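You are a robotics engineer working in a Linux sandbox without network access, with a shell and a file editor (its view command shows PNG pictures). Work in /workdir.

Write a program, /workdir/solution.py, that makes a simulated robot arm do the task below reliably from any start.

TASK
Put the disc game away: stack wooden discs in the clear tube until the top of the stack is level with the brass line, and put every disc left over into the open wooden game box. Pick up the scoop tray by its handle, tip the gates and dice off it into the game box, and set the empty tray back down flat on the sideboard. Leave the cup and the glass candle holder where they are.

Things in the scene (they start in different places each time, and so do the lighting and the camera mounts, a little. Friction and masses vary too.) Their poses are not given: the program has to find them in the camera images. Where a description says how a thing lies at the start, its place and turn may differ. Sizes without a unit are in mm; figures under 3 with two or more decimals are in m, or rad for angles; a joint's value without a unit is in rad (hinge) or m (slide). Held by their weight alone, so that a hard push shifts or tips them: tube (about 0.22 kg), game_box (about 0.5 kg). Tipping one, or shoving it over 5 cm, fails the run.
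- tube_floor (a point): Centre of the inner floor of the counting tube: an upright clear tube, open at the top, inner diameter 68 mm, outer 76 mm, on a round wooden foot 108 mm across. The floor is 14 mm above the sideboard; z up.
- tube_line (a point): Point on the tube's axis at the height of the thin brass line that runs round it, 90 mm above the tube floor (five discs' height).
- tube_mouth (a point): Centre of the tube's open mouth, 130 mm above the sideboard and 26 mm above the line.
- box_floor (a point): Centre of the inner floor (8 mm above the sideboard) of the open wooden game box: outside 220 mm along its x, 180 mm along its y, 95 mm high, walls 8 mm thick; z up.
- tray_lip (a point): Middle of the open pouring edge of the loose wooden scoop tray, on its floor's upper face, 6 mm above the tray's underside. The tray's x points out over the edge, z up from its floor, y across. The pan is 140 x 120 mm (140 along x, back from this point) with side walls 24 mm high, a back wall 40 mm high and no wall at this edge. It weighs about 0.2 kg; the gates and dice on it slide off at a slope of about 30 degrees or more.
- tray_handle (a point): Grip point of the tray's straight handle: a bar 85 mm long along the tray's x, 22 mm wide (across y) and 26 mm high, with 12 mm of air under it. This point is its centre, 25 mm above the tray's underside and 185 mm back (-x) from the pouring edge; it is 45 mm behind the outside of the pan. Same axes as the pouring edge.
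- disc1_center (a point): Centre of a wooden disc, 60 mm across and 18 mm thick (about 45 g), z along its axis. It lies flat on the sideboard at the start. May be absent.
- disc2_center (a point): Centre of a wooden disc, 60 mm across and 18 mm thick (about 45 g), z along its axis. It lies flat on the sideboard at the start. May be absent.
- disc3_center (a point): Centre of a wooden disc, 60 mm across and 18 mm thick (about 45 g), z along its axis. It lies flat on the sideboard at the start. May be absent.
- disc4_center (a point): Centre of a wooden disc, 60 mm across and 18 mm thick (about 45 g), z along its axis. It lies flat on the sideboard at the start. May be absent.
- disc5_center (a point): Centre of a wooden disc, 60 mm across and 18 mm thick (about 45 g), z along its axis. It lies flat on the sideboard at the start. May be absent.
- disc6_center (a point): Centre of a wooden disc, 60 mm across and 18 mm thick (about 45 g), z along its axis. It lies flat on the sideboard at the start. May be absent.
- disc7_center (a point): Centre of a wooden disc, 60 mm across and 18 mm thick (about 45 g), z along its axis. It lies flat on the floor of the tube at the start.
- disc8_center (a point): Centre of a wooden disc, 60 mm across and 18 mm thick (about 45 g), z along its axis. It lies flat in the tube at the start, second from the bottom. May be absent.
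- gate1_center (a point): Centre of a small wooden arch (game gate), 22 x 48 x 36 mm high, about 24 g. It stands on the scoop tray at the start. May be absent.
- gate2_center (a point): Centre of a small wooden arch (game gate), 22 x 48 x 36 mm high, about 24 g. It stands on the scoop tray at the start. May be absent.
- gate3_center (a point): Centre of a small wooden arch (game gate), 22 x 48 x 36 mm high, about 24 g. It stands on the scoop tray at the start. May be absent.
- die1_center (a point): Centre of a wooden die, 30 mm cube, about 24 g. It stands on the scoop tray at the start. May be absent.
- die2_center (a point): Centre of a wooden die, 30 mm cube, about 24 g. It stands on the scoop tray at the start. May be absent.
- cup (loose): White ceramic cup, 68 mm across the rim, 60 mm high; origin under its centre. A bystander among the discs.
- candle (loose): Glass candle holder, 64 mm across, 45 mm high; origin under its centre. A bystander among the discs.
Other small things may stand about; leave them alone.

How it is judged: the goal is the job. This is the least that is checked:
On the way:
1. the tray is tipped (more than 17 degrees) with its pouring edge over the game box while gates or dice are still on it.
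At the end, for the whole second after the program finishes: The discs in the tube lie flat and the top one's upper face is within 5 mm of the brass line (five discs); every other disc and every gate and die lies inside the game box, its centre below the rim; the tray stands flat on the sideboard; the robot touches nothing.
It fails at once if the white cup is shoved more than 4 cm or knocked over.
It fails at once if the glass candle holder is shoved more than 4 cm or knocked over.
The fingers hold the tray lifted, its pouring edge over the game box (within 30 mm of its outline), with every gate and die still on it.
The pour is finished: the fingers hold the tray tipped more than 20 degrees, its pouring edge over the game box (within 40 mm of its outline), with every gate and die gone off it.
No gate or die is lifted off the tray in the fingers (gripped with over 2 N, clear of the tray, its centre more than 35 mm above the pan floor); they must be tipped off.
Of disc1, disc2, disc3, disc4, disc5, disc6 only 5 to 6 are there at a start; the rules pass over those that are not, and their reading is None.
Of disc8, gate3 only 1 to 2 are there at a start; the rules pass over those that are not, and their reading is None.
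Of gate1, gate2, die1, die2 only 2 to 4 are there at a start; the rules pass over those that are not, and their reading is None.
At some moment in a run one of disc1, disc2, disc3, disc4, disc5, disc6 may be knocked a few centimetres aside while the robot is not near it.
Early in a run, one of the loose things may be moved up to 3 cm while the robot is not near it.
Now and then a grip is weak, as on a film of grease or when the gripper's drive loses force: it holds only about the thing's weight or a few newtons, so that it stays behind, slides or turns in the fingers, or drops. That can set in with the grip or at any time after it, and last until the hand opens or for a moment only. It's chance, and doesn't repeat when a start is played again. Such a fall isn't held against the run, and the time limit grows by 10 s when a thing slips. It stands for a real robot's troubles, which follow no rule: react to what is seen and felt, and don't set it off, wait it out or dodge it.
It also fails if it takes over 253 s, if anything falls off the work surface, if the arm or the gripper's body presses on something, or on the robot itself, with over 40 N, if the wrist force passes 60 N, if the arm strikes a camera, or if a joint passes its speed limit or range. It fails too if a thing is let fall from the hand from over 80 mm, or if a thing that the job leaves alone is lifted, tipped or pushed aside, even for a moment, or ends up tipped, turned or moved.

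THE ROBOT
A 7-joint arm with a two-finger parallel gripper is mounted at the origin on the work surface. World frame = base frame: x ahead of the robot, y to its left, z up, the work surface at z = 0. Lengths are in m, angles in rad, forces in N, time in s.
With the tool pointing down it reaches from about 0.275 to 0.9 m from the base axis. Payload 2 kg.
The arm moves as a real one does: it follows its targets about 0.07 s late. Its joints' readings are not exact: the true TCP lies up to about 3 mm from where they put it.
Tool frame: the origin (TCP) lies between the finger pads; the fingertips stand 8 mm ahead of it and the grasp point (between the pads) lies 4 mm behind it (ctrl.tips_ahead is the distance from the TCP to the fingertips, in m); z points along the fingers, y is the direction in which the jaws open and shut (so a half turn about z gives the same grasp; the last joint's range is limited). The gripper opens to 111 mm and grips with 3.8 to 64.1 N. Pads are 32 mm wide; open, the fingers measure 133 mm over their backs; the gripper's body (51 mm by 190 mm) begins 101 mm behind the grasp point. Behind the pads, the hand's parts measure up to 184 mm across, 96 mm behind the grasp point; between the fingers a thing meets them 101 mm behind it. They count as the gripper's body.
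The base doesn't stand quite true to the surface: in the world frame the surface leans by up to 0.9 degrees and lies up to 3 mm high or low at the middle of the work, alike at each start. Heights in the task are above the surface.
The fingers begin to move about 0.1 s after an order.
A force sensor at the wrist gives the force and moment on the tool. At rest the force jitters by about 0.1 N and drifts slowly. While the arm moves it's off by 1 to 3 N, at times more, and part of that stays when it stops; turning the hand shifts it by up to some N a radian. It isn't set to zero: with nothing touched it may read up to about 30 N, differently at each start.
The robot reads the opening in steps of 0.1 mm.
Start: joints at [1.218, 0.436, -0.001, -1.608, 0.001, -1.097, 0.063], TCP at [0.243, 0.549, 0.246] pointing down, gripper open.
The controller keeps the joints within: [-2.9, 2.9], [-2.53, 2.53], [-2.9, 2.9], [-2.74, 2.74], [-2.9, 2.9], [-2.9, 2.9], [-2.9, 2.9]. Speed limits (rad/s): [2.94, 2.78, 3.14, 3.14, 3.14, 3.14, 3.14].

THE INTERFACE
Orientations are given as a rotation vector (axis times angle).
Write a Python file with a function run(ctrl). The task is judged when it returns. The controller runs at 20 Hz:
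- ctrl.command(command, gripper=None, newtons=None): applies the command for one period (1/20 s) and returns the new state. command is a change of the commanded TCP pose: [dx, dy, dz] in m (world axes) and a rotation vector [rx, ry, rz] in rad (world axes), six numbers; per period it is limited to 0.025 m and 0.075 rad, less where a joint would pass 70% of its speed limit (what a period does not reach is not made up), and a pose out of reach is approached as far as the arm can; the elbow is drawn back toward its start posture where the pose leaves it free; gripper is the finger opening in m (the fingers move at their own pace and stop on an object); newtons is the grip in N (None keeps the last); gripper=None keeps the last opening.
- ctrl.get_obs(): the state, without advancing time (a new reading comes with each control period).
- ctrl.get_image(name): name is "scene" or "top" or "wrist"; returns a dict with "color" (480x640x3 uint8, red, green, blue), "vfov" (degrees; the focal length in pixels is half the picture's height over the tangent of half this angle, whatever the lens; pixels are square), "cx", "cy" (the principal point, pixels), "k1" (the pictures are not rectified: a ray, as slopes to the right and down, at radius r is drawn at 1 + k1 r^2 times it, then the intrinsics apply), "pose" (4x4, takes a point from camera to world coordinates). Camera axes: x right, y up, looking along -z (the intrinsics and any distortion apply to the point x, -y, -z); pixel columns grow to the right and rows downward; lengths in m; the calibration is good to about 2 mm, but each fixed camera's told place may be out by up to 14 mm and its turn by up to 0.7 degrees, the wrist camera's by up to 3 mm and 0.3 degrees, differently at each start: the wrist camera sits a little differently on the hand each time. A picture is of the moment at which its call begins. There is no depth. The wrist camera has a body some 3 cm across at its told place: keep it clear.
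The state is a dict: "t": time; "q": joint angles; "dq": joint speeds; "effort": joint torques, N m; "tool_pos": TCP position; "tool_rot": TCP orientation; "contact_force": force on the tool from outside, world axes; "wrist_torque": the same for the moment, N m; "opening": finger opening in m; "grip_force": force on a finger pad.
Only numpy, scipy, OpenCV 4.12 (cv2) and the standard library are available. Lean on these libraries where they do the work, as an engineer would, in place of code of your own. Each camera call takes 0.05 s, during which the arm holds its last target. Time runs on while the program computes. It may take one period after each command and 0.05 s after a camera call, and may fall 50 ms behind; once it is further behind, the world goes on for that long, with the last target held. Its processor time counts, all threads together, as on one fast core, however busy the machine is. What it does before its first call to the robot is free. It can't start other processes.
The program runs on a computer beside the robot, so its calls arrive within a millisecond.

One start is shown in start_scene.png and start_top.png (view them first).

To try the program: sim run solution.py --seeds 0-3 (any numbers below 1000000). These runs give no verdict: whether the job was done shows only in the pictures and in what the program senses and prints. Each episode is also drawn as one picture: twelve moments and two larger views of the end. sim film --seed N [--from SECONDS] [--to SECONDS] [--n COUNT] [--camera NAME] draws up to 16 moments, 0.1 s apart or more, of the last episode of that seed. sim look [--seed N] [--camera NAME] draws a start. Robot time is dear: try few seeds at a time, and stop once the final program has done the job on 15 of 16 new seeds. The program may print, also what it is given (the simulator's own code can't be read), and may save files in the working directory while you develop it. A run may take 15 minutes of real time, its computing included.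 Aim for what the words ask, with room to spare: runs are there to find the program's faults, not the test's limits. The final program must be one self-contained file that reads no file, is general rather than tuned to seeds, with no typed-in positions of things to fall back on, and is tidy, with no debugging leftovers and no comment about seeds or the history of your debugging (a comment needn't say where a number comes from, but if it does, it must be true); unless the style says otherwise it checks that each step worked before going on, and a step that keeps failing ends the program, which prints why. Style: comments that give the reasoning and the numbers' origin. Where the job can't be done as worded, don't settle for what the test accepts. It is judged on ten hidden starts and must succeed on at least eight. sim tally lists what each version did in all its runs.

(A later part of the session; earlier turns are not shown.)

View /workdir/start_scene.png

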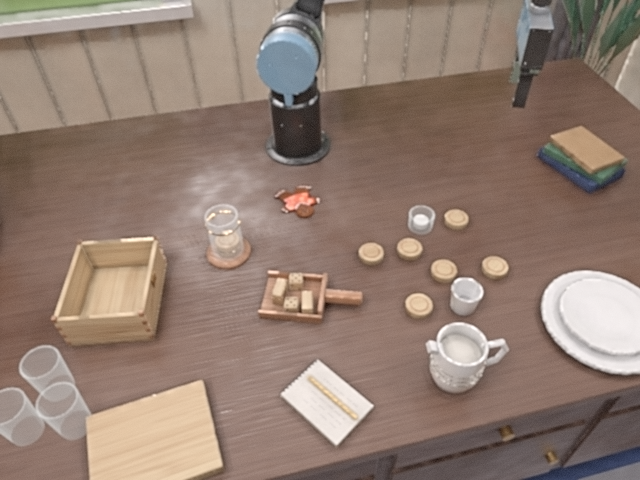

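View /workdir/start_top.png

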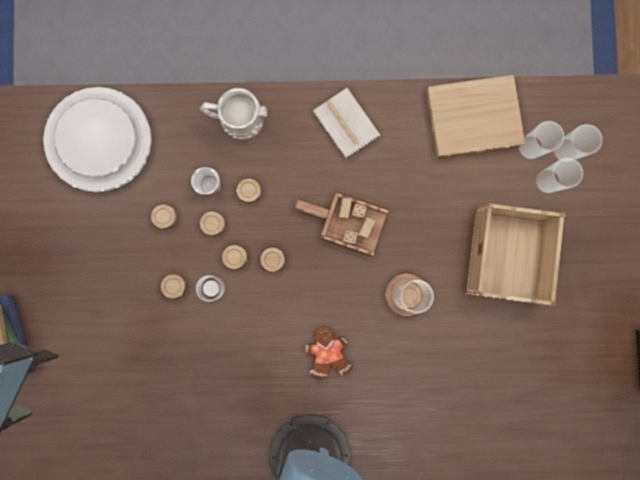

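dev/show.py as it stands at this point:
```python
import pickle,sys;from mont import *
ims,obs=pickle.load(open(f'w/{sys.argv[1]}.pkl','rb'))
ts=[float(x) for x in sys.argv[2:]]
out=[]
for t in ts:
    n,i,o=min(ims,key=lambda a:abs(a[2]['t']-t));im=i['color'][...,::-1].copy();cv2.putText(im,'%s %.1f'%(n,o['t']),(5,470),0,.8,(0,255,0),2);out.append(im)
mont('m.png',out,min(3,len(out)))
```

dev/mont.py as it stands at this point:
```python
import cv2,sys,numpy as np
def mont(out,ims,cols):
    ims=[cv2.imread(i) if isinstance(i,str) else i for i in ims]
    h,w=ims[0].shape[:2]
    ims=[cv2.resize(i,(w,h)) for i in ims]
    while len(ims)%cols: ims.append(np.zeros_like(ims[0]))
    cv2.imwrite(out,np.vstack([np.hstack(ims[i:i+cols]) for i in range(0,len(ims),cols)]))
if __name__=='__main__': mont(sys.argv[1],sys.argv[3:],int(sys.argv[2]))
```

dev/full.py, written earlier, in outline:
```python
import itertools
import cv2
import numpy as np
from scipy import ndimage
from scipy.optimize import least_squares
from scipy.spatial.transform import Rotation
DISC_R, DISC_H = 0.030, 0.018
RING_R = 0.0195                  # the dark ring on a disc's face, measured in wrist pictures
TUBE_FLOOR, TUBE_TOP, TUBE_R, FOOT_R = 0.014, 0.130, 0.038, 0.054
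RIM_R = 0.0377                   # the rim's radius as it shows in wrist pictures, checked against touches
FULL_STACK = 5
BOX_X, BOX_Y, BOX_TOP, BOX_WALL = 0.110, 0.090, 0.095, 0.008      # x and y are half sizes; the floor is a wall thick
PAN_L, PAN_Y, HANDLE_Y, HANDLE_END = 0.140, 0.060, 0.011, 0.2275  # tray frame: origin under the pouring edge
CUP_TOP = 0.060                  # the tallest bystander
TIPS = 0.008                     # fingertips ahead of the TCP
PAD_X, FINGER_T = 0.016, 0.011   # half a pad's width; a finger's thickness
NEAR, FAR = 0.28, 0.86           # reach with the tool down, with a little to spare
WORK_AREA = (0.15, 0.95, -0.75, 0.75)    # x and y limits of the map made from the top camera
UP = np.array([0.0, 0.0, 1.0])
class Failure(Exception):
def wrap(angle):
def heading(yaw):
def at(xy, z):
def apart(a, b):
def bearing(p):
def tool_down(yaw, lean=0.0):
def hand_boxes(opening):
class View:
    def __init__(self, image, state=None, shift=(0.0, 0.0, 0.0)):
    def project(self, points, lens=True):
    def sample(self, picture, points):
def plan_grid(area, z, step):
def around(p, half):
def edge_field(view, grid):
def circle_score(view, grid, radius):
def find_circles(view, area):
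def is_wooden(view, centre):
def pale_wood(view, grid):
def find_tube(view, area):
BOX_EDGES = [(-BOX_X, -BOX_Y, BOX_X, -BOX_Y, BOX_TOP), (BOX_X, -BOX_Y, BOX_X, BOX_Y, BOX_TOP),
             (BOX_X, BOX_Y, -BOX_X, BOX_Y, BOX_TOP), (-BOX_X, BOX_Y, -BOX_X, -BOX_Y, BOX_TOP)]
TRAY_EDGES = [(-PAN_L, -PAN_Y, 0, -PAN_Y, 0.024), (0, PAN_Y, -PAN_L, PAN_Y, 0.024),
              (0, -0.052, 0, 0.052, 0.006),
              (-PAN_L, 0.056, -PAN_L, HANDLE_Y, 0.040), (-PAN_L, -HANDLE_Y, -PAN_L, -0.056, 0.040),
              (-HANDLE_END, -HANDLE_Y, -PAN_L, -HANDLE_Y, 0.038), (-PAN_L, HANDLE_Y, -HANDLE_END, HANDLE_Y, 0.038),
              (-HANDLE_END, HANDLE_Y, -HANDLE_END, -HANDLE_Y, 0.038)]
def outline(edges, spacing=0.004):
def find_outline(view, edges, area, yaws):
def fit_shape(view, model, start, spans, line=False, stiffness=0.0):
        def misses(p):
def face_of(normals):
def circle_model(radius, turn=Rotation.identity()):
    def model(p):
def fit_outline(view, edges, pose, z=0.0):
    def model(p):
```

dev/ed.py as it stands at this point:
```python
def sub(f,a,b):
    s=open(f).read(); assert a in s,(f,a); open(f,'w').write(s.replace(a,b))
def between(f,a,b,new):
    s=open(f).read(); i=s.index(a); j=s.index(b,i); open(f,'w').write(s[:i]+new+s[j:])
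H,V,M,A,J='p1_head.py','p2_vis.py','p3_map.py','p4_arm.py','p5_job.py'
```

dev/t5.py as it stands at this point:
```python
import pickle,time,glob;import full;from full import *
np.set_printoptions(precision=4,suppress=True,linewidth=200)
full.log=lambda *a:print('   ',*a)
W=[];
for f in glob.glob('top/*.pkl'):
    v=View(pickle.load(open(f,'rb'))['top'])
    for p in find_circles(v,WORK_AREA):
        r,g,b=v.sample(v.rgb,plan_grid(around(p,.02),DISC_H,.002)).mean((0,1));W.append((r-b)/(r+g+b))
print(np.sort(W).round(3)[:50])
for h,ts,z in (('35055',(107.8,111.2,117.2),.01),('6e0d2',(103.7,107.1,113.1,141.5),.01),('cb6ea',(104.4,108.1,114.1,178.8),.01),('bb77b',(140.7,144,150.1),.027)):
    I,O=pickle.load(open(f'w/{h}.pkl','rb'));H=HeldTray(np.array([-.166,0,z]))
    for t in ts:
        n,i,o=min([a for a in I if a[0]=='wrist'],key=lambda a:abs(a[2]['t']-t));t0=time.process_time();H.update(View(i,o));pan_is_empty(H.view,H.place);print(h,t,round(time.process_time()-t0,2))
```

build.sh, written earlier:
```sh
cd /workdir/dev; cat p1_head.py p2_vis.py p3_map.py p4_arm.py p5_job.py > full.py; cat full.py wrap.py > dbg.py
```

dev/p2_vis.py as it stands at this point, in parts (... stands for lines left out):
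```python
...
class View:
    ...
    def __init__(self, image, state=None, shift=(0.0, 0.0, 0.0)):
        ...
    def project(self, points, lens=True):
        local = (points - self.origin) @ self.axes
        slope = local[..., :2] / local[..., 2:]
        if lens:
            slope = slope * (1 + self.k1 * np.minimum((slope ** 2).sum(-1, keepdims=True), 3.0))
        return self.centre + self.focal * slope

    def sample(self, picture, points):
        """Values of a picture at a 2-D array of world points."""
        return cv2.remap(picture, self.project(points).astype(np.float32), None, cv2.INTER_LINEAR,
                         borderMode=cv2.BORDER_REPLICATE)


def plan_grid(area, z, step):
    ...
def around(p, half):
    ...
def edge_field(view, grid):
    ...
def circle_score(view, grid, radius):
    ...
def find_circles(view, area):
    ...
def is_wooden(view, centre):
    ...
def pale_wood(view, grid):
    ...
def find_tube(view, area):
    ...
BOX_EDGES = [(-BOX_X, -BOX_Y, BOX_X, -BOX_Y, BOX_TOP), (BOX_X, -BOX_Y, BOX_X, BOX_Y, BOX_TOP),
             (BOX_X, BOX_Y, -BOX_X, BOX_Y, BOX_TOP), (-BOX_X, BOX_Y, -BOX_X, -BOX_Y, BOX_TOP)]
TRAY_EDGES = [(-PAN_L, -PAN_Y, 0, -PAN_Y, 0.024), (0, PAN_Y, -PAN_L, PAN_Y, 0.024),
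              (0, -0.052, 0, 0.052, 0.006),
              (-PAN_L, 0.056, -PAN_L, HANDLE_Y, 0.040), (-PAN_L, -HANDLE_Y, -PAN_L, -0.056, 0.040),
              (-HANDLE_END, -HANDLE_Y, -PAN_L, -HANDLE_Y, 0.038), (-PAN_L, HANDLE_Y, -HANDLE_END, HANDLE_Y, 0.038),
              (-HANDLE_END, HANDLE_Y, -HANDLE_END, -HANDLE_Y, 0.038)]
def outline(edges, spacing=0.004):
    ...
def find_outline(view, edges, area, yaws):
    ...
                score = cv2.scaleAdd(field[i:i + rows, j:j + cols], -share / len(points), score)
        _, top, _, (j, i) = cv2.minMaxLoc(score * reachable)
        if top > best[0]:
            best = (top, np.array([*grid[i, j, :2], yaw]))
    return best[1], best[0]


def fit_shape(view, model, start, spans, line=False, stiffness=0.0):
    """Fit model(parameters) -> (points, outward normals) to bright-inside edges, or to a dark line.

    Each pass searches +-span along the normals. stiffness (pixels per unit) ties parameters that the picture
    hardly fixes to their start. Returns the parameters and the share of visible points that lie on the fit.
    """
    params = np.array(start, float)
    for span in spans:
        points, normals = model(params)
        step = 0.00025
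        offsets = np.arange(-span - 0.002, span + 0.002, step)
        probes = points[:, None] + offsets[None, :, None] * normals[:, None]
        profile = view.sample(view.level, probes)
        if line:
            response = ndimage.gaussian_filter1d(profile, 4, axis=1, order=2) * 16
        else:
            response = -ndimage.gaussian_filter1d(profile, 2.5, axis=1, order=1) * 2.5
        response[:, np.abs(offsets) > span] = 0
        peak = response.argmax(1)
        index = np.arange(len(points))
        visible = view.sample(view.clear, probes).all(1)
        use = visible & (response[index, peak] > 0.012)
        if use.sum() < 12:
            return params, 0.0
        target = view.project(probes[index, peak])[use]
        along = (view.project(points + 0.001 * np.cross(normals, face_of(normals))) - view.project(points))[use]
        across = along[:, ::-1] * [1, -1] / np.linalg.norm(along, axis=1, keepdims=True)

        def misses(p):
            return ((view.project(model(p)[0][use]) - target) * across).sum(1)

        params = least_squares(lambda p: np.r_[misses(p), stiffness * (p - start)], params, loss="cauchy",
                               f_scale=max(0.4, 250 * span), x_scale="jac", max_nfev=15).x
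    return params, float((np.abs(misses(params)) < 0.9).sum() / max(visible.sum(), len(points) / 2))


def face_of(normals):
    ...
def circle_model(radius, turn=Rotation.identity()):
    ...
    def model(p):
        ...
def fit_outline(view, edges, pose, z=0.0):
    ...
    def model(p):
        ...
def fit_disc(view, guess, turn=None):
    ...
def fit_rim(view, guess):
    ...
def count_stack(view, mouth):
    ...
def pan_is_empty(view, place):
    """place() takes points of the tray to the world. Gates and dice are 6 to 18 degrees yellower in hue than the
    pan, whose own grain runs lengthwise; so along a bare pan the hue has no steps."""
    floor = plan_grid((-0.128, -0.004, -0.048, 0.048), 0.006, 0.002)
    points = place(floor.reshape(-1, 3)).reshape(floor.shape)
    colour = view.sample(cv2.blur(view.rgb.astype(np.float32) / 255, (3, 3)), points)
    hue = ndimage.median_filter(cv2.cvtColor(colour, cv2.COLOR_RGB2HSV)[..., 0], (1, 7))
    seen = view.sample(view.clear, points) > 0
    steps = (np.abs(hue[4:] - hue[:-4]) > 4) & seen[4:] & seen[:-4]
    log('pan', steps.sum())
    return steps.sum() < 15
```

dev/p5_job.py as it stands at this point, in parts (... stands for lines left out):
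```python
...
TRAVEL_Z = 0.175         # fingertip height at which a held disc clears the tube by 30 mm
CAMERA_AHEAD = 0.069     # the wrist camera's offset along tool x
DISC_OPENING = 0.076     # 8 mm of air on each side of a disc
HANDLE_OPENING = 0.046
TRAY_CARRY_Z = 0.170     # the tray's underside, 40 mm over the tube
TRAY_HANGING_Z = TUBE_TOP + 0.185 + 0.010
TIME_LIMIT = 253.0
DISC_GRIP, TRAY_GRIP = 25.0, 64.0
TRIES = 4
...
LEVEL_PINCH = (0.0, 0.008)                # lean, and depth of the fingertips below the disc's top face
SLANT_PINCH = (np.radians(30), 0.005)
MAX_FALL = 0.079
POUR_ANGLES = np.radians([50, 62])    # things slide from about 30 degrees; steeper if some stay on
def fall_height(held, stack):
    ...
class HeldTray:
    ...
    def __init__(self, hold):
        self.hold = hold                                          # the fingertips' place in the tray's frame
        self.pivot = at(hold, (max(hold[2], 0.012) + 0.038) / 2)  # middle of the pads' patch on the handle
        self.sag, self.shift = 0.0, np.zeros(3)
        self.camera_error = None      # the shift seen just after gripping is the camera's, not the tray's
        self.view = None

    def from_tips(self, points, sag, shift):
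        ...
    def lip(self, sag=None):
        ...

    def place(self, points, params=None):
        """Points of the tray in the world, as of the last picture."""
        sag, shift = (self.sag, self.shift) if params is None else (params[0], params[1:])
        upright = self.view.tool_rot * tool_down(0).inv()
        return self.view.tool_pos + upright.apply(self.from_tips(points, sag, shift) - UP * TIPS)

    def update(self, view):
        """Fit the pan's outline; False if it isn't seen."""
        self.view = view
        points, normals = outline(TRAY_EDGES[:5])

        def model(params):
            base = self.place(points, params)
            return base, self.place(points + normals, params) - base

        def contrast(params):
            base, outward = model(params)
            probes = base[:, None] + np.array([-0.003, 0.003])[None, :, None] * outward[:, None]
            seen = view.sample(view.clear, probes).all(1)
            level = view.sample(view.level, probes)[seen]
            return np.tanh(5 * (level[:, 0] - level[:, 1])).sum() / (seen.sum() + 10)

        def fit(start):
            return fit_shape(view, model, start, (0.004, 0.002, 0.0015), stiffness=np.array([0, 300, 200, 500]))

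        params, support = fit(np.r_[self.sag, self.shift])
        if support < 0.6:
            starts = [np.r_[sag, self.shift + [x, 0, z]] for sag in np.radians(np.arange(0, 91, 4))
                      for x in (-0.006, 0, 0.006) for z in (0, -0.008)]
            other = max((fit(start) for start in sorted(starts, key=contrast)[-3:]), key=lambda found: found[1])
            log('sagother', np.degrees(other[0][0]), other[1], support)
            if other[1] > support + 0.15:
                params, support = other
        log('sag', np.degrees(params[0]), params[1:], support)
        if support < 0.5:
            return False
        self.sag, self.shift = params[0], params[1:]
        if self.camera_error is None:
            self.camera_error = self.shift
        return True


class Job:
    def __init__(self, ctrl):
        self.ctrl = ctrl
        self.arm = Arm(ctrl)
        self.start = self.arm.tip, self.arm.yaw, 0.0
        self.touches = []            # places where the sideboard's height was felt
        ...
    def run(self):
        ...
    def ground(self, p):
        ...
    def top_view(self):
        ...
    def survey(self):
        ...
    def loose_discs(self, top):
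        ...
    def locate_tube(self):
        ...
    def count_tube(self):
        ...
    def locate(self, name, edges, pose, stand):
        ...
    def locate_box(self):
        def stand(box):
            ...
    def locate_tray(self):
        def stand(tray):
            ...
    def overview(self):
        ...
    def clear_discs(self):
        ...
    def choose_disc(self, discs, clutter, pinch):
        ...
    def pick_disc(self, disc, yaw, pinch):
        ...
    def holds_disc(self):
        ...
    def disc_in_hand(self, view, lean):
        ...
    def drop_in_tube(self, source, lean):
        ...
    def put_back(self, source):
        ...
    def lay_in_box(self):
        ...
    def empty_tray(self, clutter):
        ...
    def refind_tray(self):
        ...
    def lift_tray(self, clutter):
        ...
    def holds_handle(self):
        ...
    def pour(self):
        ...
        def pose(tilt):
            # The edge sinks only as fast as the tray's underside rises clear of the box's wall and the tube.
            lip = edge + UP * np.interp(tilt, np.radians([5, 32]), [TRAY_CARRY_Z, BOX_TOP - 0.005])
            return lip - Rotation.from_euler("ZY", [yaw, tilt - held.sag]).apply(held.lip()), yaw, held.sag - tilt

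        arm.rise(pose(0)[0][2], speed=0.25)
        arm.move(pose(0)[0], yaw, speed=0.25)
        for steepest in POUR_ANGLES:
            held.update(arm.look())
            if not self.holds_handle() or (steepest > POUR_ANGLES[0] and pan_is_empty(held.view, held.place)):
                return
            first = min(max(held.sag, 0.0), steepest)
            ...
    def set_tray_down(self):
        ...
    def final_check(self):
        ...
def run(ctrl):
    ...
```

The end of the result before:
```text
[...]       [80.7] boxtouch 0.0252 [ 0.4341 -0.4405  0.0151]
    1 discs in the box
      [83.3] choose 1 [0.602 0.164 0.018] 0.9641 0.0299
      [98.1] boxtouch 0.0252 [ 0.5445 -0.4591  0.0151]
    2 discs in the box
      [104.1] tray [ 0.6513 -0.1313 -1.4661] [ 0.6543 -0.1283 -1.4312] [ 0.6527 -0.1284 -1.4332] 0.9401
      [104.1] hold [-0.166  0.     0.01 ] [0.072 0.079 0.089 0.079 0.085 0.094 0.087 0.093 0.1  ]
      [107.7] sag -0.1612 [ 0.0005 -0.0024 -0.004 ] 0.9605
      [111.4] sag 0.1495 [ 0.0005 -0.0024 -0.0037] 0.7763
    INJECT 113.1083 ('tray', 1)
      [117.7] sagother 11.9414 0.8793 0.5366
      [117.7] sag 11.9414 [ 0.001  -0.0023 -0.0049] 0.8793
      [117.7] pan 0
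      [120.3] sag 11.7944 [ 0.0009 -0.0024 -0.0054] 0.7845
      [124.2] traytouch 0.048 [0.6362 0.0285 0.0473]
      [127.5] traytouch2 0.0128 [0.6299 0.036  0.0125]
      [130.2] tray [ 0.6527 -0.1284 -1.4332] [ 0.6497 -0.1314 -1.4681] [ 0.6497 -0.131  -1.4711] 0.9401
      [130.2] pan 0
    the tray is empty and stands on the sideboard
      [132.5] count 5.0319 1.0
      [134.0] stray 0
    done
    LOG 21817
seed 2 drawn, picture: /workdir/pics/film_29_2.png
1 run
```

```bash
cd /workdir/dev; python3 show.py cbf3d 8.5 25.1 58.2 156.9 174.7 185.2 191.2 132.4 194.8; grep -E 'disc |held' o1.txt; cd ..; sim film --seed 1 --from 171.5 --to 190 --n 16 --camera scene
```

View /workdir/dev/m.png

View /workdir/pics/part_2_1.png

```text
      [15.8] disc [0.554 0.274 0.018] [0.5533 0.273  0.0161] 1.0
    the disc slipped out on the way to the tube
      [29.2] disc [0.668 0.24  0.018] [0.6672 0.2399 0.0159] 0.9917
      [36.1] held [-0.0001 -0.0008  0.0009] [-1.4989  0.2683] 0.9417 0.059 24.9992
      [48.6] disc [0.448 0.43  0.018] [0.4463 0.4278 0.0141] 1.0
    the disc slipped out on the way to the tube
      [61.7] disc [0.36  0.134 0.018] [0.3599 0.1334 0.0176] 1.0
      [67.8] held [-0.0005 -0.0009  0.0025] [-0.8273  2.2789] 0.9583 0.0592 24.9992
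      [80.4] disc [0.61  0.36  0.018] [0.6097 0.3573 0.015 ] 1.0
      [87.5] held [ 0.0002 -0.0007  0.0004] [0.6445 0.2559] 0.9583 0.059 24.9988
      [100.7] disc [0.568 0.446 0.018] [0.5659 0.444  0.014 ] 0.9833
      [118.6] disc [0.442 0.186 0.018] [0.4521 0.1822 0.0551] 0.2833
      [136.5] disc [0.406 0.244 0.018] [0.4061 0.242  0.0171] 1.0
picture: /workdir/pics/part_2_1.png
```

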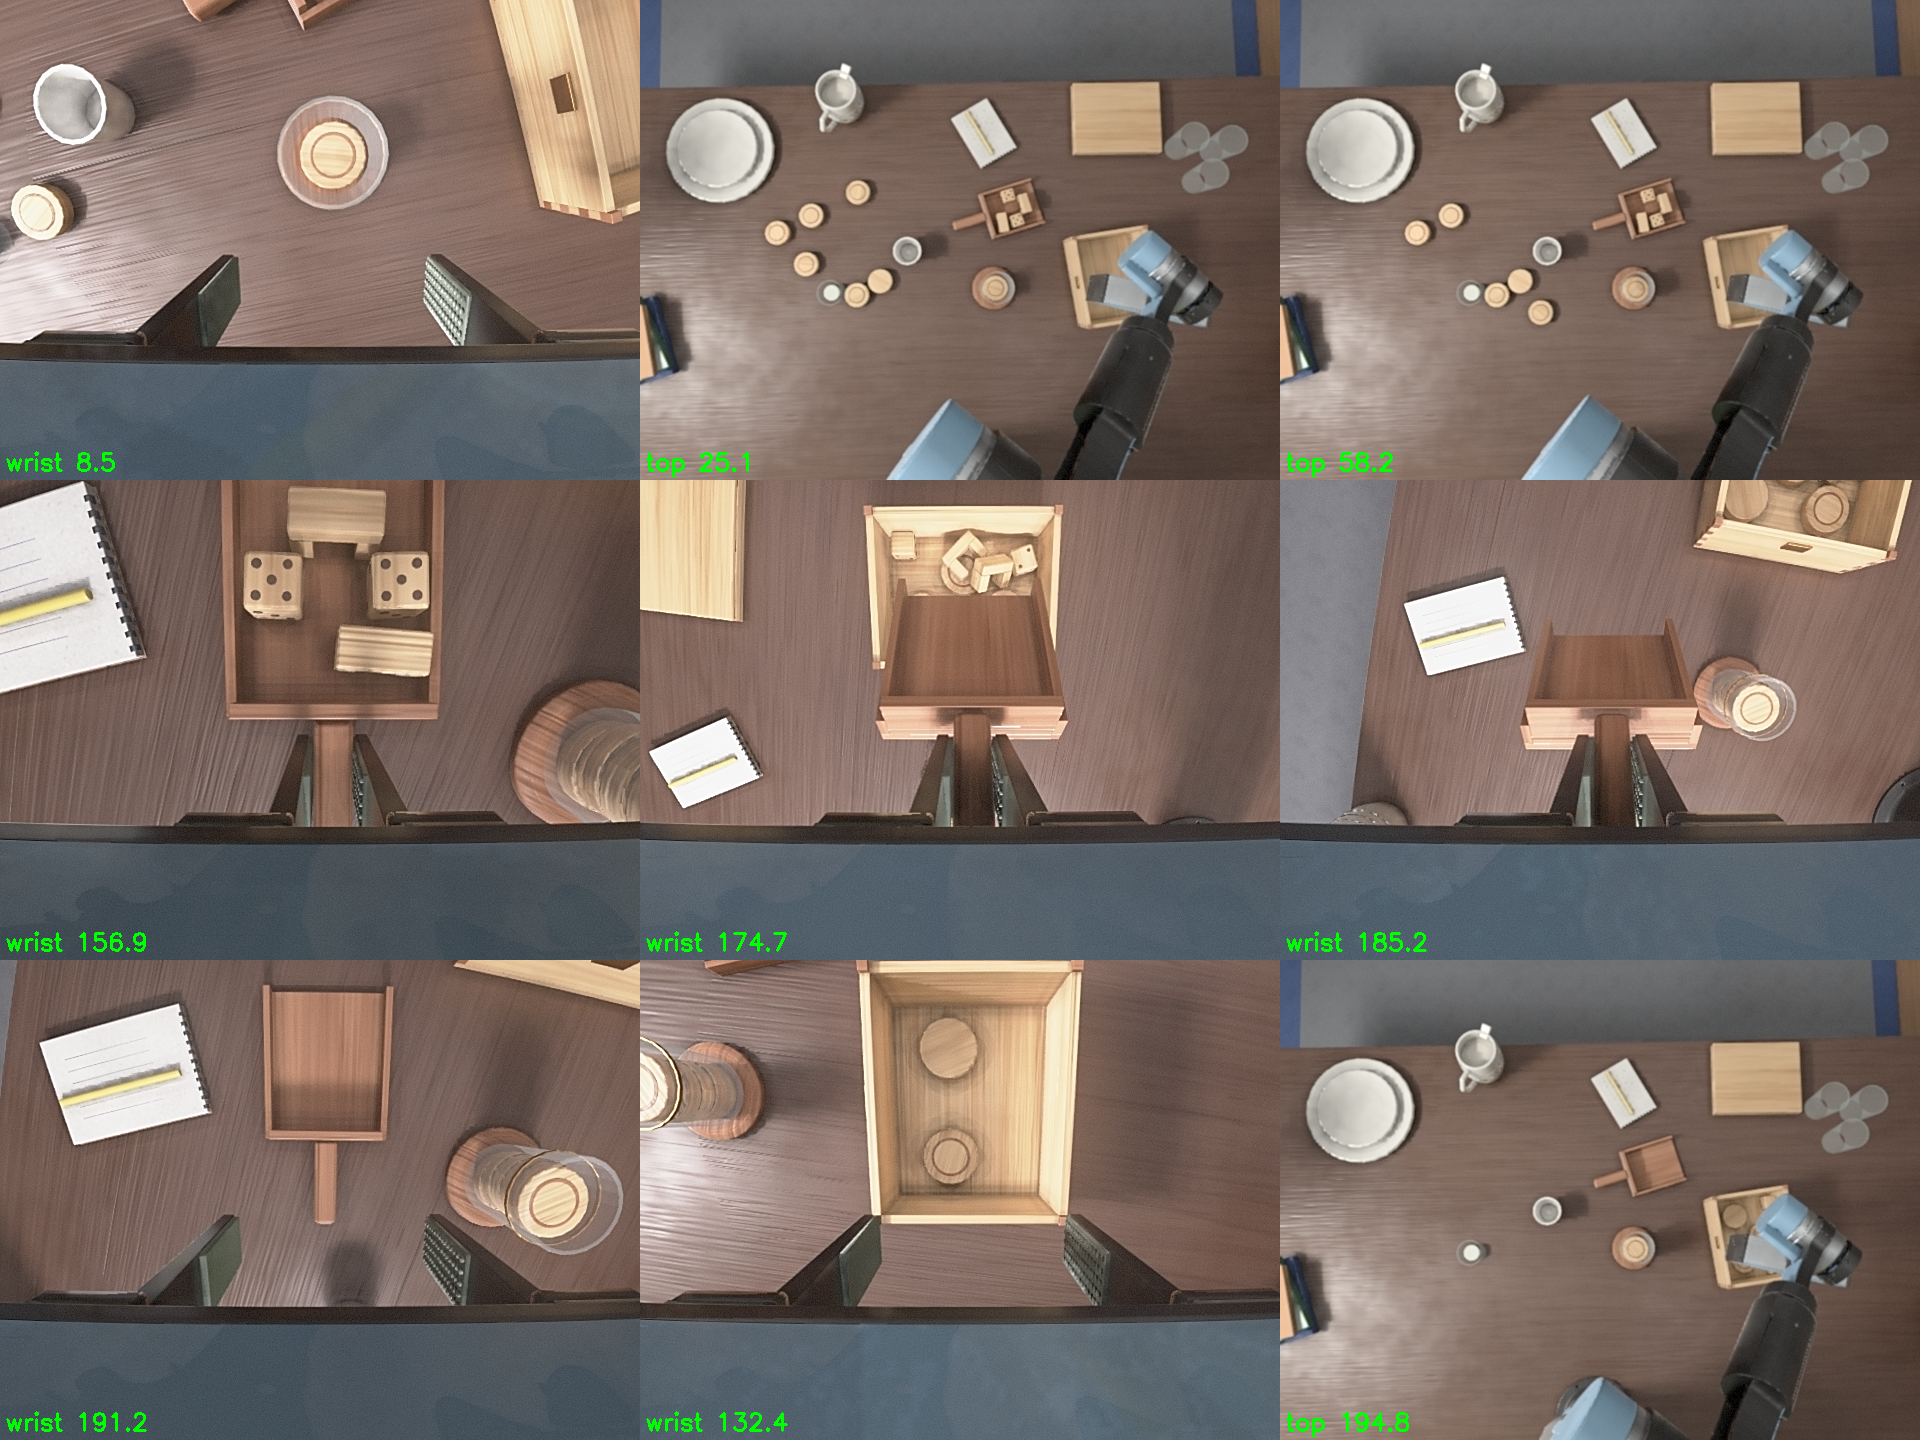

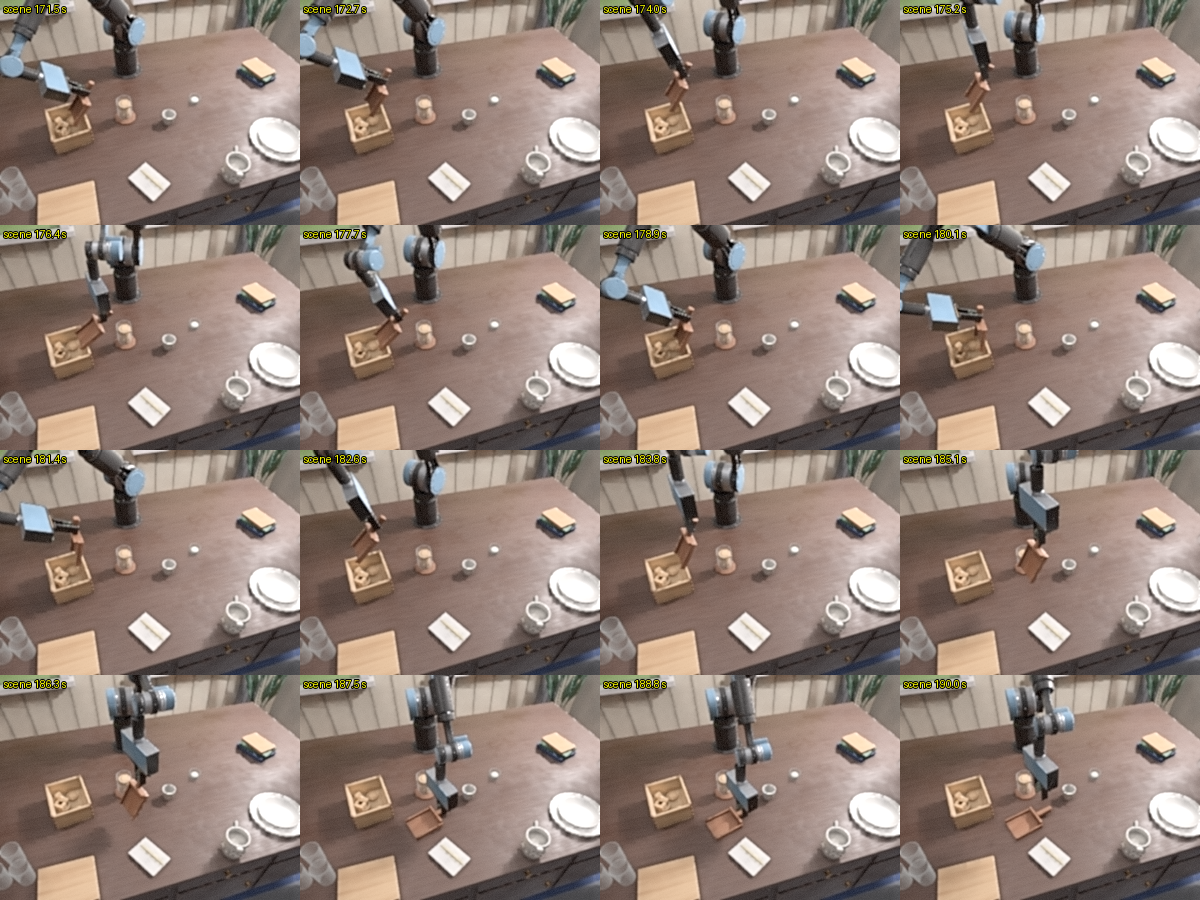

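```bash
cd /workdir/dev; grep -E '\] (rim|box|rimtouch) ' o1.txt; cat > t6.py <<'E'
import pickle;from mont import *;from full import *
out=[]
for h,ts in (('cbf3d',(156.9,168.4,174.7,185.2)),('21817',(111.4,117.7)),('368af',(136.1,137.9)),('f3820',(130.7,135.4)),('6e0d2',(107.1,)),('bb77b',(144,))):
    I,O=pickle.load(open(f'w/{h}.pkl','rb'))
    for t in ts:
        c=cv2.GaussianBlur(min([a for a in I if a[0]=='wrist'],key=lambda a:abs(a[2]['t']-t))[1]['color'][:350,100:560].astype(np.float32),(0,0),1)
        hue=cv2.cvtColor(c/255,cv2.COLOR_RGB2HSV)[...,0]
        out.append(cv2.applyColorMap(np.clip((hue-10)/25*255,0,255).astype(np.uint8),cv2.COLORMAP_JET))
mont('m.png',out,4)
E
python3 t6.py
```

View /workdir/dev/m.png

```text
      [7.5] rim [ 0.418 -0.1  ] 0.5358 [ 0.4188 -0.0992  0.132 ] 0.925
      [8.5] rim [ 0.4188 -0.1012] 0.5695 [ 0.4187 -0.0996  0.1315] 1.0
      [10.3] box [ 0.429  -0.369   0.1571] [ 0.438  -0.387   0.1571] [ 0.4401 -0.3877  0.1495] 0.9574
      [11.4] box [ 0.438  -0.387   0.1571] [ 0.441  -0.387   0.1571] [ 0.4398 -0.3879  0.1491] 0.9786
      [22.6] rim [ 0.4187 -0.1016] 0.5745 [ 0.4187 -0.0996  0.1314] 1.0
      [23.6] rim [ 0.4187 -0.1016] 0.5815 [ 0.4187 -0.0996  0.1315] 1.0
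      [36.1] rim [ 0.4187 -0.1016] 0.5808 [ 0.4187 -0.0996  0.1314] 1.0
      [39.8] rimtouch 0.1333 0.0019 [-0.0003 -0.0004 -0.    ] 0.059
      [42.5] rim [ 0.4187 -0.1016] 0.5726 [ 0.4185 -0.0997  0.1315] 1.0
      [55.6] rim [ 0.4185 -0.1017] 0.5691 [ 0.4186 -0.0996  0.1314] 1.0
      [56.6] rim [ 0.4186 -0.1016] 0.5758 [ 0.4186 -0.0996  0.1314] 1.0
      [67.8] rim [ 0.4186 -0.1016] 0.5719 [ 0.4186 -0.0996  0.1314] 1.0
      [71.9] rimtouch 0.1333 0.0019 [-0.0004 -0.0003 -0.0016] 0.059
      [74.6] rim [ 0.4186 -0.1016] 0.5699 [ 0.4185 -0.0997  0.1313] 1.0
      [87.5] rim [ 0.4185 -0.1017] 0.5665 [ 0.4186 -0.0996  0.1313] 1.0
      [91.2] rimtouch 0.1333 0.0019 [-0.0005 -0.0003  0.0004] 0.059
      [93.9] rim [ 0.4186 -0.1016] 0.5638 [ 0.4186 -0.0997  0.1313] 1.0
      [95.9] box [ 0.4398 -0.3879  0.1491] [ 0.4398 -0.3879  0.1491] [ 0.4398 -0.3879  0.1491] 0.9714
      [114.4] box [ 0.4398 -0.3879  0.1491] [ 0.4398 -0.3879  0.1491] [ 0.4397 -0.3879  0.149 ] 0.9712
      [132.4] box [ 0.4397 -0.3879  0.149 ] [ 0.4397 -0.3879  0.149 ] [ 0.4396 -0.3879  0.1491] 0.9714
      [150.2] box [ 0.4396 -0.3879  0.1491] [ 0.4396 -0.3879  0.1491] [ 0.4398 -0.3879  0.1488] 0.9714
      [193.2] rim [ 0.4186 -0.1017] 0.5572 [ 0.4185 -0.0997  0.1315] 1.0
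```

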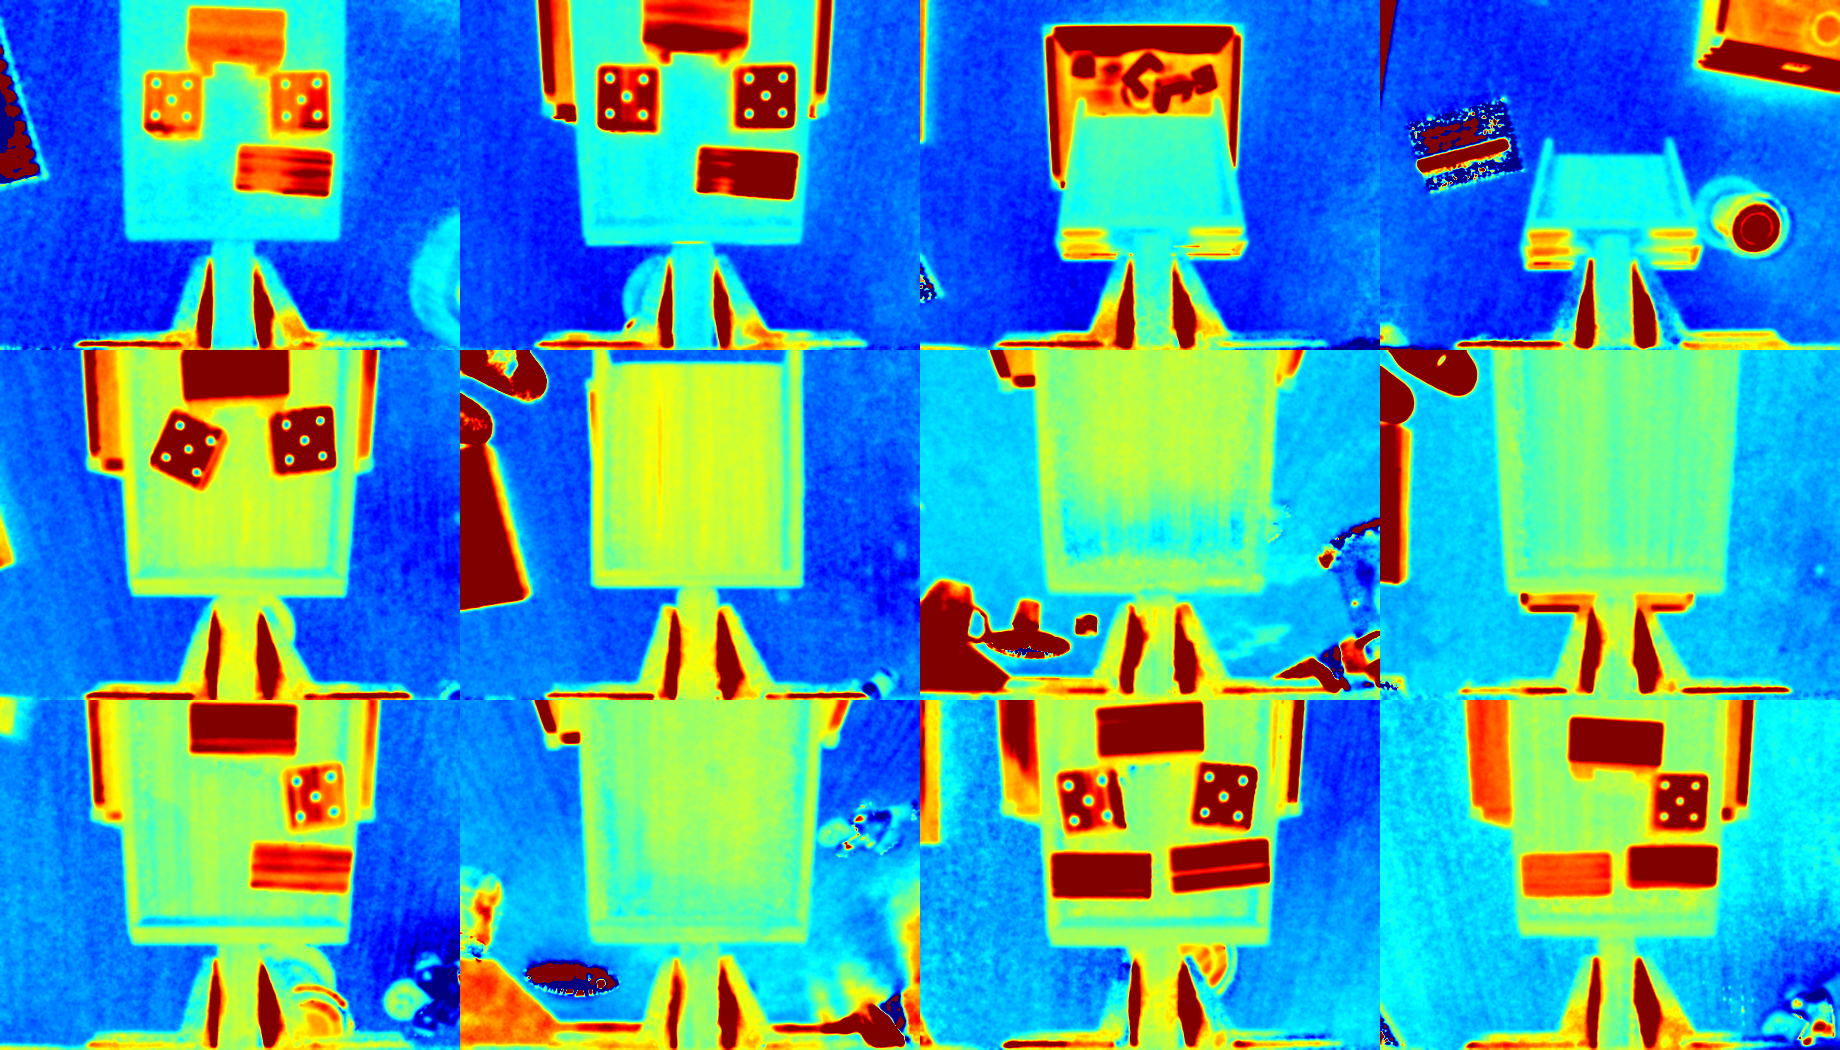

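```bash
cd /workdir/dev; python3 - <<'E'
from ed import *
sub(V,"def fit_shape(view, model, start, spans, line=False, stiffness=0.0):","def fit_shape(view, model, start, spans, line=False, stiffness=0.0, picture=None):")
sub(V,"profile = view.sample(view.level, probes)","profile = view.sample(view.level if picture is None else picture, probes)")
sub(V,'''    def sample(self''','''    def hue(self):
        """In degrees. It tells the woods apart alike in shadow and in glare."""
        return cv2.cvtColor(cv2.GaussianBlur(self.rgb.astype(np.float32) / 255, (0, 0), 1), cv2.COLOR_RGB2HSV)[..., 0]

    def sample(self''')
sub(V,'''    colour = view.sample(cv2.blur(view.rgb.astype(np.float32) / 255, (3, 3)), points)
    hue = ndimage.median_filter(cv2.cvtColor(colour, cv2.COLOR_RGB2HSV)[..., 0], (1, 7))
''','''    hue = ndimage.median_filter(view.sample(view.hue(), points), (1, 7))
''')
between(J,"    def update(self, view):","class Job",'''    def update(self, view):
        """Fit the pan's outline; False if it isn't seen. A tipped pan may be darker than the sideboard, so this
        goes by hue."""
        self.view = view
        points, normals = outline(TRAY_EDGES[:5])
        hue = view.hue()
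        if self.hue is None:
            self.hue = np.median(view.sample(hue, self.place(points - 0.004 * normals)[None]))
        likeness = -np.minimum(np.abs(hue - self.hue), 4) / 4

        def model(params):
            base, moved = np.split(self.place(np.r_[points, points + normals], params), 2)
            return base, moved - base

        def contrast(params):
            base, outward = model(params)
            probes = base[:, None] + np.array([-0.003, 0.003])[None, :, None] * outward[:, None]
            seen = view.sample(view.clear, probes).all(1)
            inside, outside = view.sample(likeness, probes)[seen].T
            return (inside - outside).sum() / (seen.sum() + 10)

        starts = [np.r_[sag, self.shift + [x, 0, z]] for sag in np.radians(np.arange(0, 91, 3))
                  for x, z in ((0, 0), (0, -0.008), (0.008, 0), (-0.008, 0))]
        fits = [fit_shape(view, model, start, (0.004, 0.002), stiffness=np.array([0, 500, 200, 800]), picture=likeness)
                for start in (np.r_[self.sag, self.shift], max(starts, key=contrast))]
        scores = [contrast(params) for params, _ in fits]
        best = int(scores[1] > scores[0] + 0.08)      # the last pose stands unless another is clearly better
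        log('sag', np.degrees(fits[best][0][0]), fits[best][0][1:], np.round(scores, 2))
        if scores[best] < 0.25:
            return False
        self.sag, self.shift = fits[best][0][0], fits[best][0][1:]
        if self.camera_error is None:
            self.camera_error = self.shift
        return True


''')
sub(J,"        self.view = None\n","        self.view = self.hue = None\n")
sub(J,'''            if not self.holds_handle() or (steepest > POUR_ANGLES[0] and pan_is_empty(held.view, held.place)):
                return
''','''            if not self.holds_handle():
                return
            if steepest > POUR_ANGLES[0] and (held.sag > np.radians(35) or pan_is_empty(held.view, held.place)):
                return
''')
E
sh build.sh; cat > t5.py <<'E'
import pickle,time,glob;import full;from full import *
np.set_printoptions(precision=4,suppress=True,linewidth=200)
full.log=lambda *a:print(*a,end=' | ')
for h,z in (('35055',.01),('cbf3d',.01),('21817',.01),('368af',.01),('f3820',.01),('039b1',.01),('c2859',.01),('6e0d2',.01),('cb6ea',.01),('bb77b',.027)):
    I,O=pickle.load(open(f'w/{h}.pkl','rb'));H=None;k=0
    for n,i,o in I:
        if n!='wrist':continue
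        if abs(o['opening']-.022)>.003: H=None;continue
        k+=1
        if k>5:break
        H=H or HeldTray(np.array([-.166,0,z]))
        t0=time.process_time();H.update(View(i,o));pan_is_empty(H.view,H.place);print(h,round(o['t'],1),round(time.process_time()-t0,2))
class J: pass
full.log=lambda *a:None
fd=full.fit_disc
for h in ('35055','cbf3d','21817','368af','f3820','039b1','c2859','6e0d2','cb6ea','bb77b'):
    I,O=pickle.load(open(f'w/{h}.pkl','rb'));k=0
    for n,i,o in I:
        if n=='wrist' and abs(o['opening']-.059)<.002:
            lean=np.radians(30) if k==0 and h in('368af','f3820','039b1','c2859') else 0;k+=1
            j=J();j.arm=J();j.arm.state=o;v=View(i,o)
            full.fit_disc=fd;a=Job.disc_in_hand(j,v,lean);full.fit_disc=lambda *a:(None,0);b=Job.disc_in_hand(j,v,lean)
            print(h,round(lean,1),a,None if a is None or b is None else (b[0]-a[0])*1e3,b and round(b[1],4))
E
python3 t5.py
```

```text
sag 3.34491871116992 [ 0.0004 -0.0019 -0.0006] [0.65 0.65] | pan 609 | 35055 107.8 0.13
sag 3.5716135522465353 [ 0.0003 -0.0018 -0.0009] [0.56 0.55] | pan 624 | 35055 111.2 0.12
sag 4.400278357359386 [ 0.0001 -0.0017 -0.0007] [0.49 0.49] | pan 0 | 35055 117.2 0.14
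sag 6.585768039704876 [ 0.0012  0.0007 -0.0002] [0.53 0.53] | pan 512 | cbf3d 156.9 0.12
sag 0.18046586169395398 [ 0.0017  0.0011 -0.0003] [0.79 0.79] | pan 474 | cbf3d 165.1 0.12
sag 2.108553203060248 [0.0009 0.001  0.0002] [0.81 0.81] | pan 836 | cbf3d 168.4 0.12
sag 44.48499274012728 [ 0.001   0.0003 -0.0102] [0.03 0.61] | pan 40 | cbf3d 174.7 0.13
sag 57.610445993960674 [ 0.0007  0.0007 -0.0149] [0.29 0.65] | pan 65 | cbf3d 185.2 0.12
sag -0.4591861109610319 [ 0.0005 -0.0021 -0.0038] [0.75 0.75] | pan 337 | 21817 107.7 0.13
sag -0.45279956937897464 [ 0.0004 -0.002  -0.0038] [0.67 0.67] | pan 537 | 21817 111.4 0.1
sag 11.88257073822963 [ 0.001  -0.002  -0.0043] [0.55 0.68] | pan 0 | 21817 117.7 0.14
sag 11.866453913857155 [ 0.001  -0.0021 -0.0047] [0.75 0.75] | pan 0 | 21817 120.3 0.1
sag -0.7204079917050698 [ 0.0012 -0.0002 -0.0022] [0.72 0.72] | pan 437 | 368af 128.3 0.11
sag 1.1922235918780402 [ 0.001  -0.0003 -0.0002] [0.7 0.7] | pan 448 | 368af 131.4 0.11
sag -0.18430126712611836 [ 0.0018 -0.0004 -0.0011] [0.55 0.55] | pan 0 | 368af 136.1 0.1
sag -0.13472106930624617 [ 0.0019 -0.0003 -0.0018] [0.74 0.74] | pan 0 | 368af 137.9 0.11
sag 0.3591704961800546 [ 0.0012 -0.0003 -0.0013] [0.67 0.67] | pan 0 | 368af 140.3 0.08
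sag -0.5647459719530582 [ 0.0014 -0.0014 -0.0001] [0.74 0.74] | pan 426 | f3820 127.5 0.07
sag -2.083675550479552 [ 0.0023 -0.0026 -0.0039] [0.57 0.57] | pan 406 | f3820 130.7 0.07
sag 1.0892807925041703 [ 0.0018 -0.0026 -0.0024] [0.7 0.7] | pan 0 | f3820 135.4 0.06
sag -0.667201814850438 [ 0.0022 -0.0027 -0.0034] [0.68 0.68] | pan 0 | f3820 137.3 0.06
sag 0.39888451003291275 [ 0.002  -0.0026 -0.0026] [0.77 0.77] | pan 0 | f3820 139.1 0.06
sag -0.6620139706850509 [ 0.0011 -0.0007 -0.0057] [0.66 0.66] | pan 646 | 039b1 107.6 0.08
sag -0.5581728488469566 [ 0.001  -0.0008 -0.0059] [0.64 0.64] | pan 671 | 039b1 110.7 0.06
sag 1.4342294620821567 [ 0.0009 -0.001  -0.0033] [0.71 0.71] | pan 0 | 039b1 115.4 0.06
sag 0.023272993624108024 [ 0.0012 -0.0011 -0.0059] [0.72 0.72] | pan 0 | 039b1 117.2 0.07
sag -0.36406692525429313 [ 0.0013 -0.001  -0.0062] [0.73 0.73] | pan 0 | 039b1 119.0 0.06
sag -0.14836312221459994 [ 0.0009  0.0007 -0.0049] [0.6 0.6] | pan 568 | c2859 128.2 0.12
sag 0.5967852885188836 [ 0.0008  0.0007 -0.0046] [0.55 0.55] | pan 588 | c2859 131.2 0.1
sag 0.8782407746060633 [ 0.0009  0.0008 -0.0049] [0.74 0.74] | pan 0 | c2859 135.9 0.1
sag 1.8502042611735479 [ 0.0008  0.0009 -0.0036] [0.56 0.55] | pan 0 | c2859 137.7 0.09
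sag 0.4647867543999857 [ 0.0009  0.0008 -0.0053] [0.73 0.73] | pan 0 | c2859 139.3 0.12
sag 0.1463655428258507 [ 0.0011 -0.0018  0.    ] [0.65 0.65] | pan 832 | 6e0d2 102.7 0.12
sag 0.0815347686186313 [ 0.0014 -0.0018 -0.0004] [0.64 0.64] | pan 838 | 6e0d2 103.7 0.11
sag 0.23671234899756344 [ 0.0012 -0.0022 -0.0008] [0.51 0.51] | pan 858 | 6e0d2 107.1 0.14
sag 0.7910994250134555 [ 0.0013 -0.002  -0.0008] [0.61 0.6 ] | pan 0 | 6e0d2 113.1 0.16
sag 1.0516699747576888 [ 0.0013 -0.002  -0.0005] [0.61 0.6 ] | pan 0 | 6e0d2 119.8 0.12
sag -1.0165904880215872 [ 0.0005 -0.0025 -0.0021] [0.7 0.7] | pan 544 | cb6ea 103.3 0.1
sag -0.7998132560065224 [ 0.0003 -0.0026 -0.0021] [0.7 0.7] | pan 559 | cb6ea 104.4 0.06
sag -0.5832050931379358 [ 0.0005 -0.0027 -0.002 ] [0.52 0.52] | pan 599 | cb6ea 108.1 0.07
sag -0.0779523714794858 [ 0.0006 -0.0027 -0.0017] [0.56 0.56] | pan 0 | cb6ea 114.1 0.06
sag 0.06390975606019061 [ 0.0008 -0.0027 -0.0016] [0.57 0.57] | pan 0 | cb6ea 120.7 0.07
sag -0.8733274321087102 [ 0.0012 -0.0021 -0.0004] [0.7 0.7] | pan 635 | bb77b 139.6 0.07
sag 1.7200157906245854 [ 0.0014 -0.0021 -0.0008] [0.7 0.7] | pan 670 | bb77b 140.7 0.07
sag 3.22989069267088 [ 0.0011 -0.0022 -0.0007] [0.71 0.71] | pan 848 | bb77b 144.0 0.08
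sag 4.767054164102526 [ 0.0012 -0.0022 -0.0019] [0.79 0.79] | pan 0 | bb77b 150.1 0.1
sag 4.934629970909657 [ 0.0013 -0.0021 -0.0016] [0.78 0.78] | pan 0 | bb77b 156.7 0.11
35055 0 (array([0.0001, 0.002 , 0.0106]), np.float64(0.013388902478669196)) [-0.4785  0.0596  3.9153] 0.0226
35055 0 (array([0.0006, 0.0018, 0.0105]), np.float64(0.012546663056315)) None None
35055 0 (array([0.0012, 0.002 , 0.0087]), np.float64(0.010873836369117207)) None None
cbf3d 0 (array([-0.0001, -0.0005,  0.0099]), np.float64(0.011698499237902615)) [-1.191  -1.0922  4.6358] 0.0208
cbf3d 0 (array([-0.0008, -0.0007,  0.0114]), np.float64(0.013705416680009387)) [-0.9911 -0.3969  3.8575] 0.0188
cbf3d 0 (array([ 0.0001, -0.0008,  0.0094]), np.float64(0.010796785382052919)) [-2.7821 -0.2858  7.6924] 0.0193
21817 0 (array([0.0001, 0.0017, 0.0098]), np.float64(0.011686892807259534)) [-0.9208 -0.017   5.1998] 0.0219
21817 0 (array([-0.0001,  0.0019,  0.0098]), np.float64(0.011565839819182033)) [-1.2811 -0.2244  5.2805] 0.0226
21817 0 (array([-0.0013,  0.002 ,  0.0125]), np.float64(0.016177233059908463)) None None
368af 0.5 (array([-0.0014,  0.0007,  0.0111]), np.float64(0.02601976722414759)) [-2.1884 -0.4215  6.733 ] 0.0309
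368af 0 (array([-0.0001,  0.0004,  0.0096]), np.float64(0.011089946757191216)) None None
368af 0 (array([-0.0007,  0.0004,  0.0103]), np.float64(0.012278314712084522)) None None
368af 0 (array([0.0008, 0.0002, 0.0078]), np.float64(0.010029302324105406)) None None
f3820 0.5 (array([-0.0026,  0.0027,  0.0141]), np.float64(0.027974780541379515)) [-3.4084 -0.0249  7.8659] 0.0357
f3820 0 (array([-0.0011,  0.0025,  0.0126]), np.float64(0.014494438643672412)) None None
f3820 0 (array([-0.0001,  0.0023,  0.0101]), np.float64(0.011884937579464265)) None None
f3820 0 (array([-0.0009,  0.0023,  0.0111]), np.float64(0.013177151949922281)) None None
039b1 0.5 (array([-0.0038,  0.0021,  0.0144]), np.float64(0.030627554279754172)) [-0.3133 -1.0217  0.4098] 0.0288
039b1 0 (array([-0.    ,  0.0013,  0.011 ]), np.float64(0.012358043898690257)) None None
039b1 0 (array([-0.0001,  0.0013,  0.0134]), np.float64(0.014789267368407587)) None None
039b1 0 (array([0.0001, 0.0013, 0.0122]), np.float64(0.015238531855616647)) None None
c2859 0.5 (array([-0.0028, -0.0008,  0.0145]), np.float64(0.028140669998274442)) [-2.5816  0.1566  4.5358] 0.0328
c2859 0 (array([ 0.0003, -0.0009,  0.01  ]), np.float64(0.011650823742948702)) [-0.465   0.2385  4.4719] 0.0194
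c2859 0 (array([-0.0002, -0.0009,  0.0115]), np.float64(0.01330564896781223)) [ 1.1795  0.7131 -0.3436] 0.0161
c2859 0 (array([-0.0003, -0.0008,  0.0127]), np.float64(0.01445694173274489)) [0.5098 0.6091 0.7446] 0.0187
6e0d2 0 (array([0.0007, 0.0021, 0.007 ]), np.float64(0.009616535357772108)) [-3.3555  0.6149  8.3199] 0.0171
6e0d2 0 (array([-0.0003,  0.0021,  0.0091]), np.float64(0.010771862307240764)) [-2.2545  0.624   6.615 ] 0.0202
6e0d2 0 (array([-0.0003,  0.0016,  0.0066]), np.float64(0.008462660755768393)) [-2.5789  1.0395  6.8493] 0.0163
cb6ea 0 (array([0.    , 0.0025, 0.0091]), np.float64(0.010265482263312335)) None None
cb6ea 0 (array([0.0001, 0.0025, 0.0071]), np.float64(0.008689569487804609)) [-1.7677  0.0685  6.8913] 0.021
cb6ea 0 (array([-0.0012,  0.0026,  0.0107]), np.float64(0.014203111344915342)) None None
bb77b 0 (array([0.0003, 0.0016, 0.0086]), np.float64(0.010478508015032367)) [-2.9812  0.5953  7.5433] 0.019
bb77b 0 (array([-0.0004,  0.0018,  0.0099]), np.float64(0.013261898003227603)) [ 0.1569 -0.1737  1.2472] 0.0151
bb77b 0 None None 0.015
bb77b 0 (array([0.0003, 0.002 , 0.0067]), np.float64(0.008566409523530652)) [-1.3246 -0.4793  4.3381] 0.015
```

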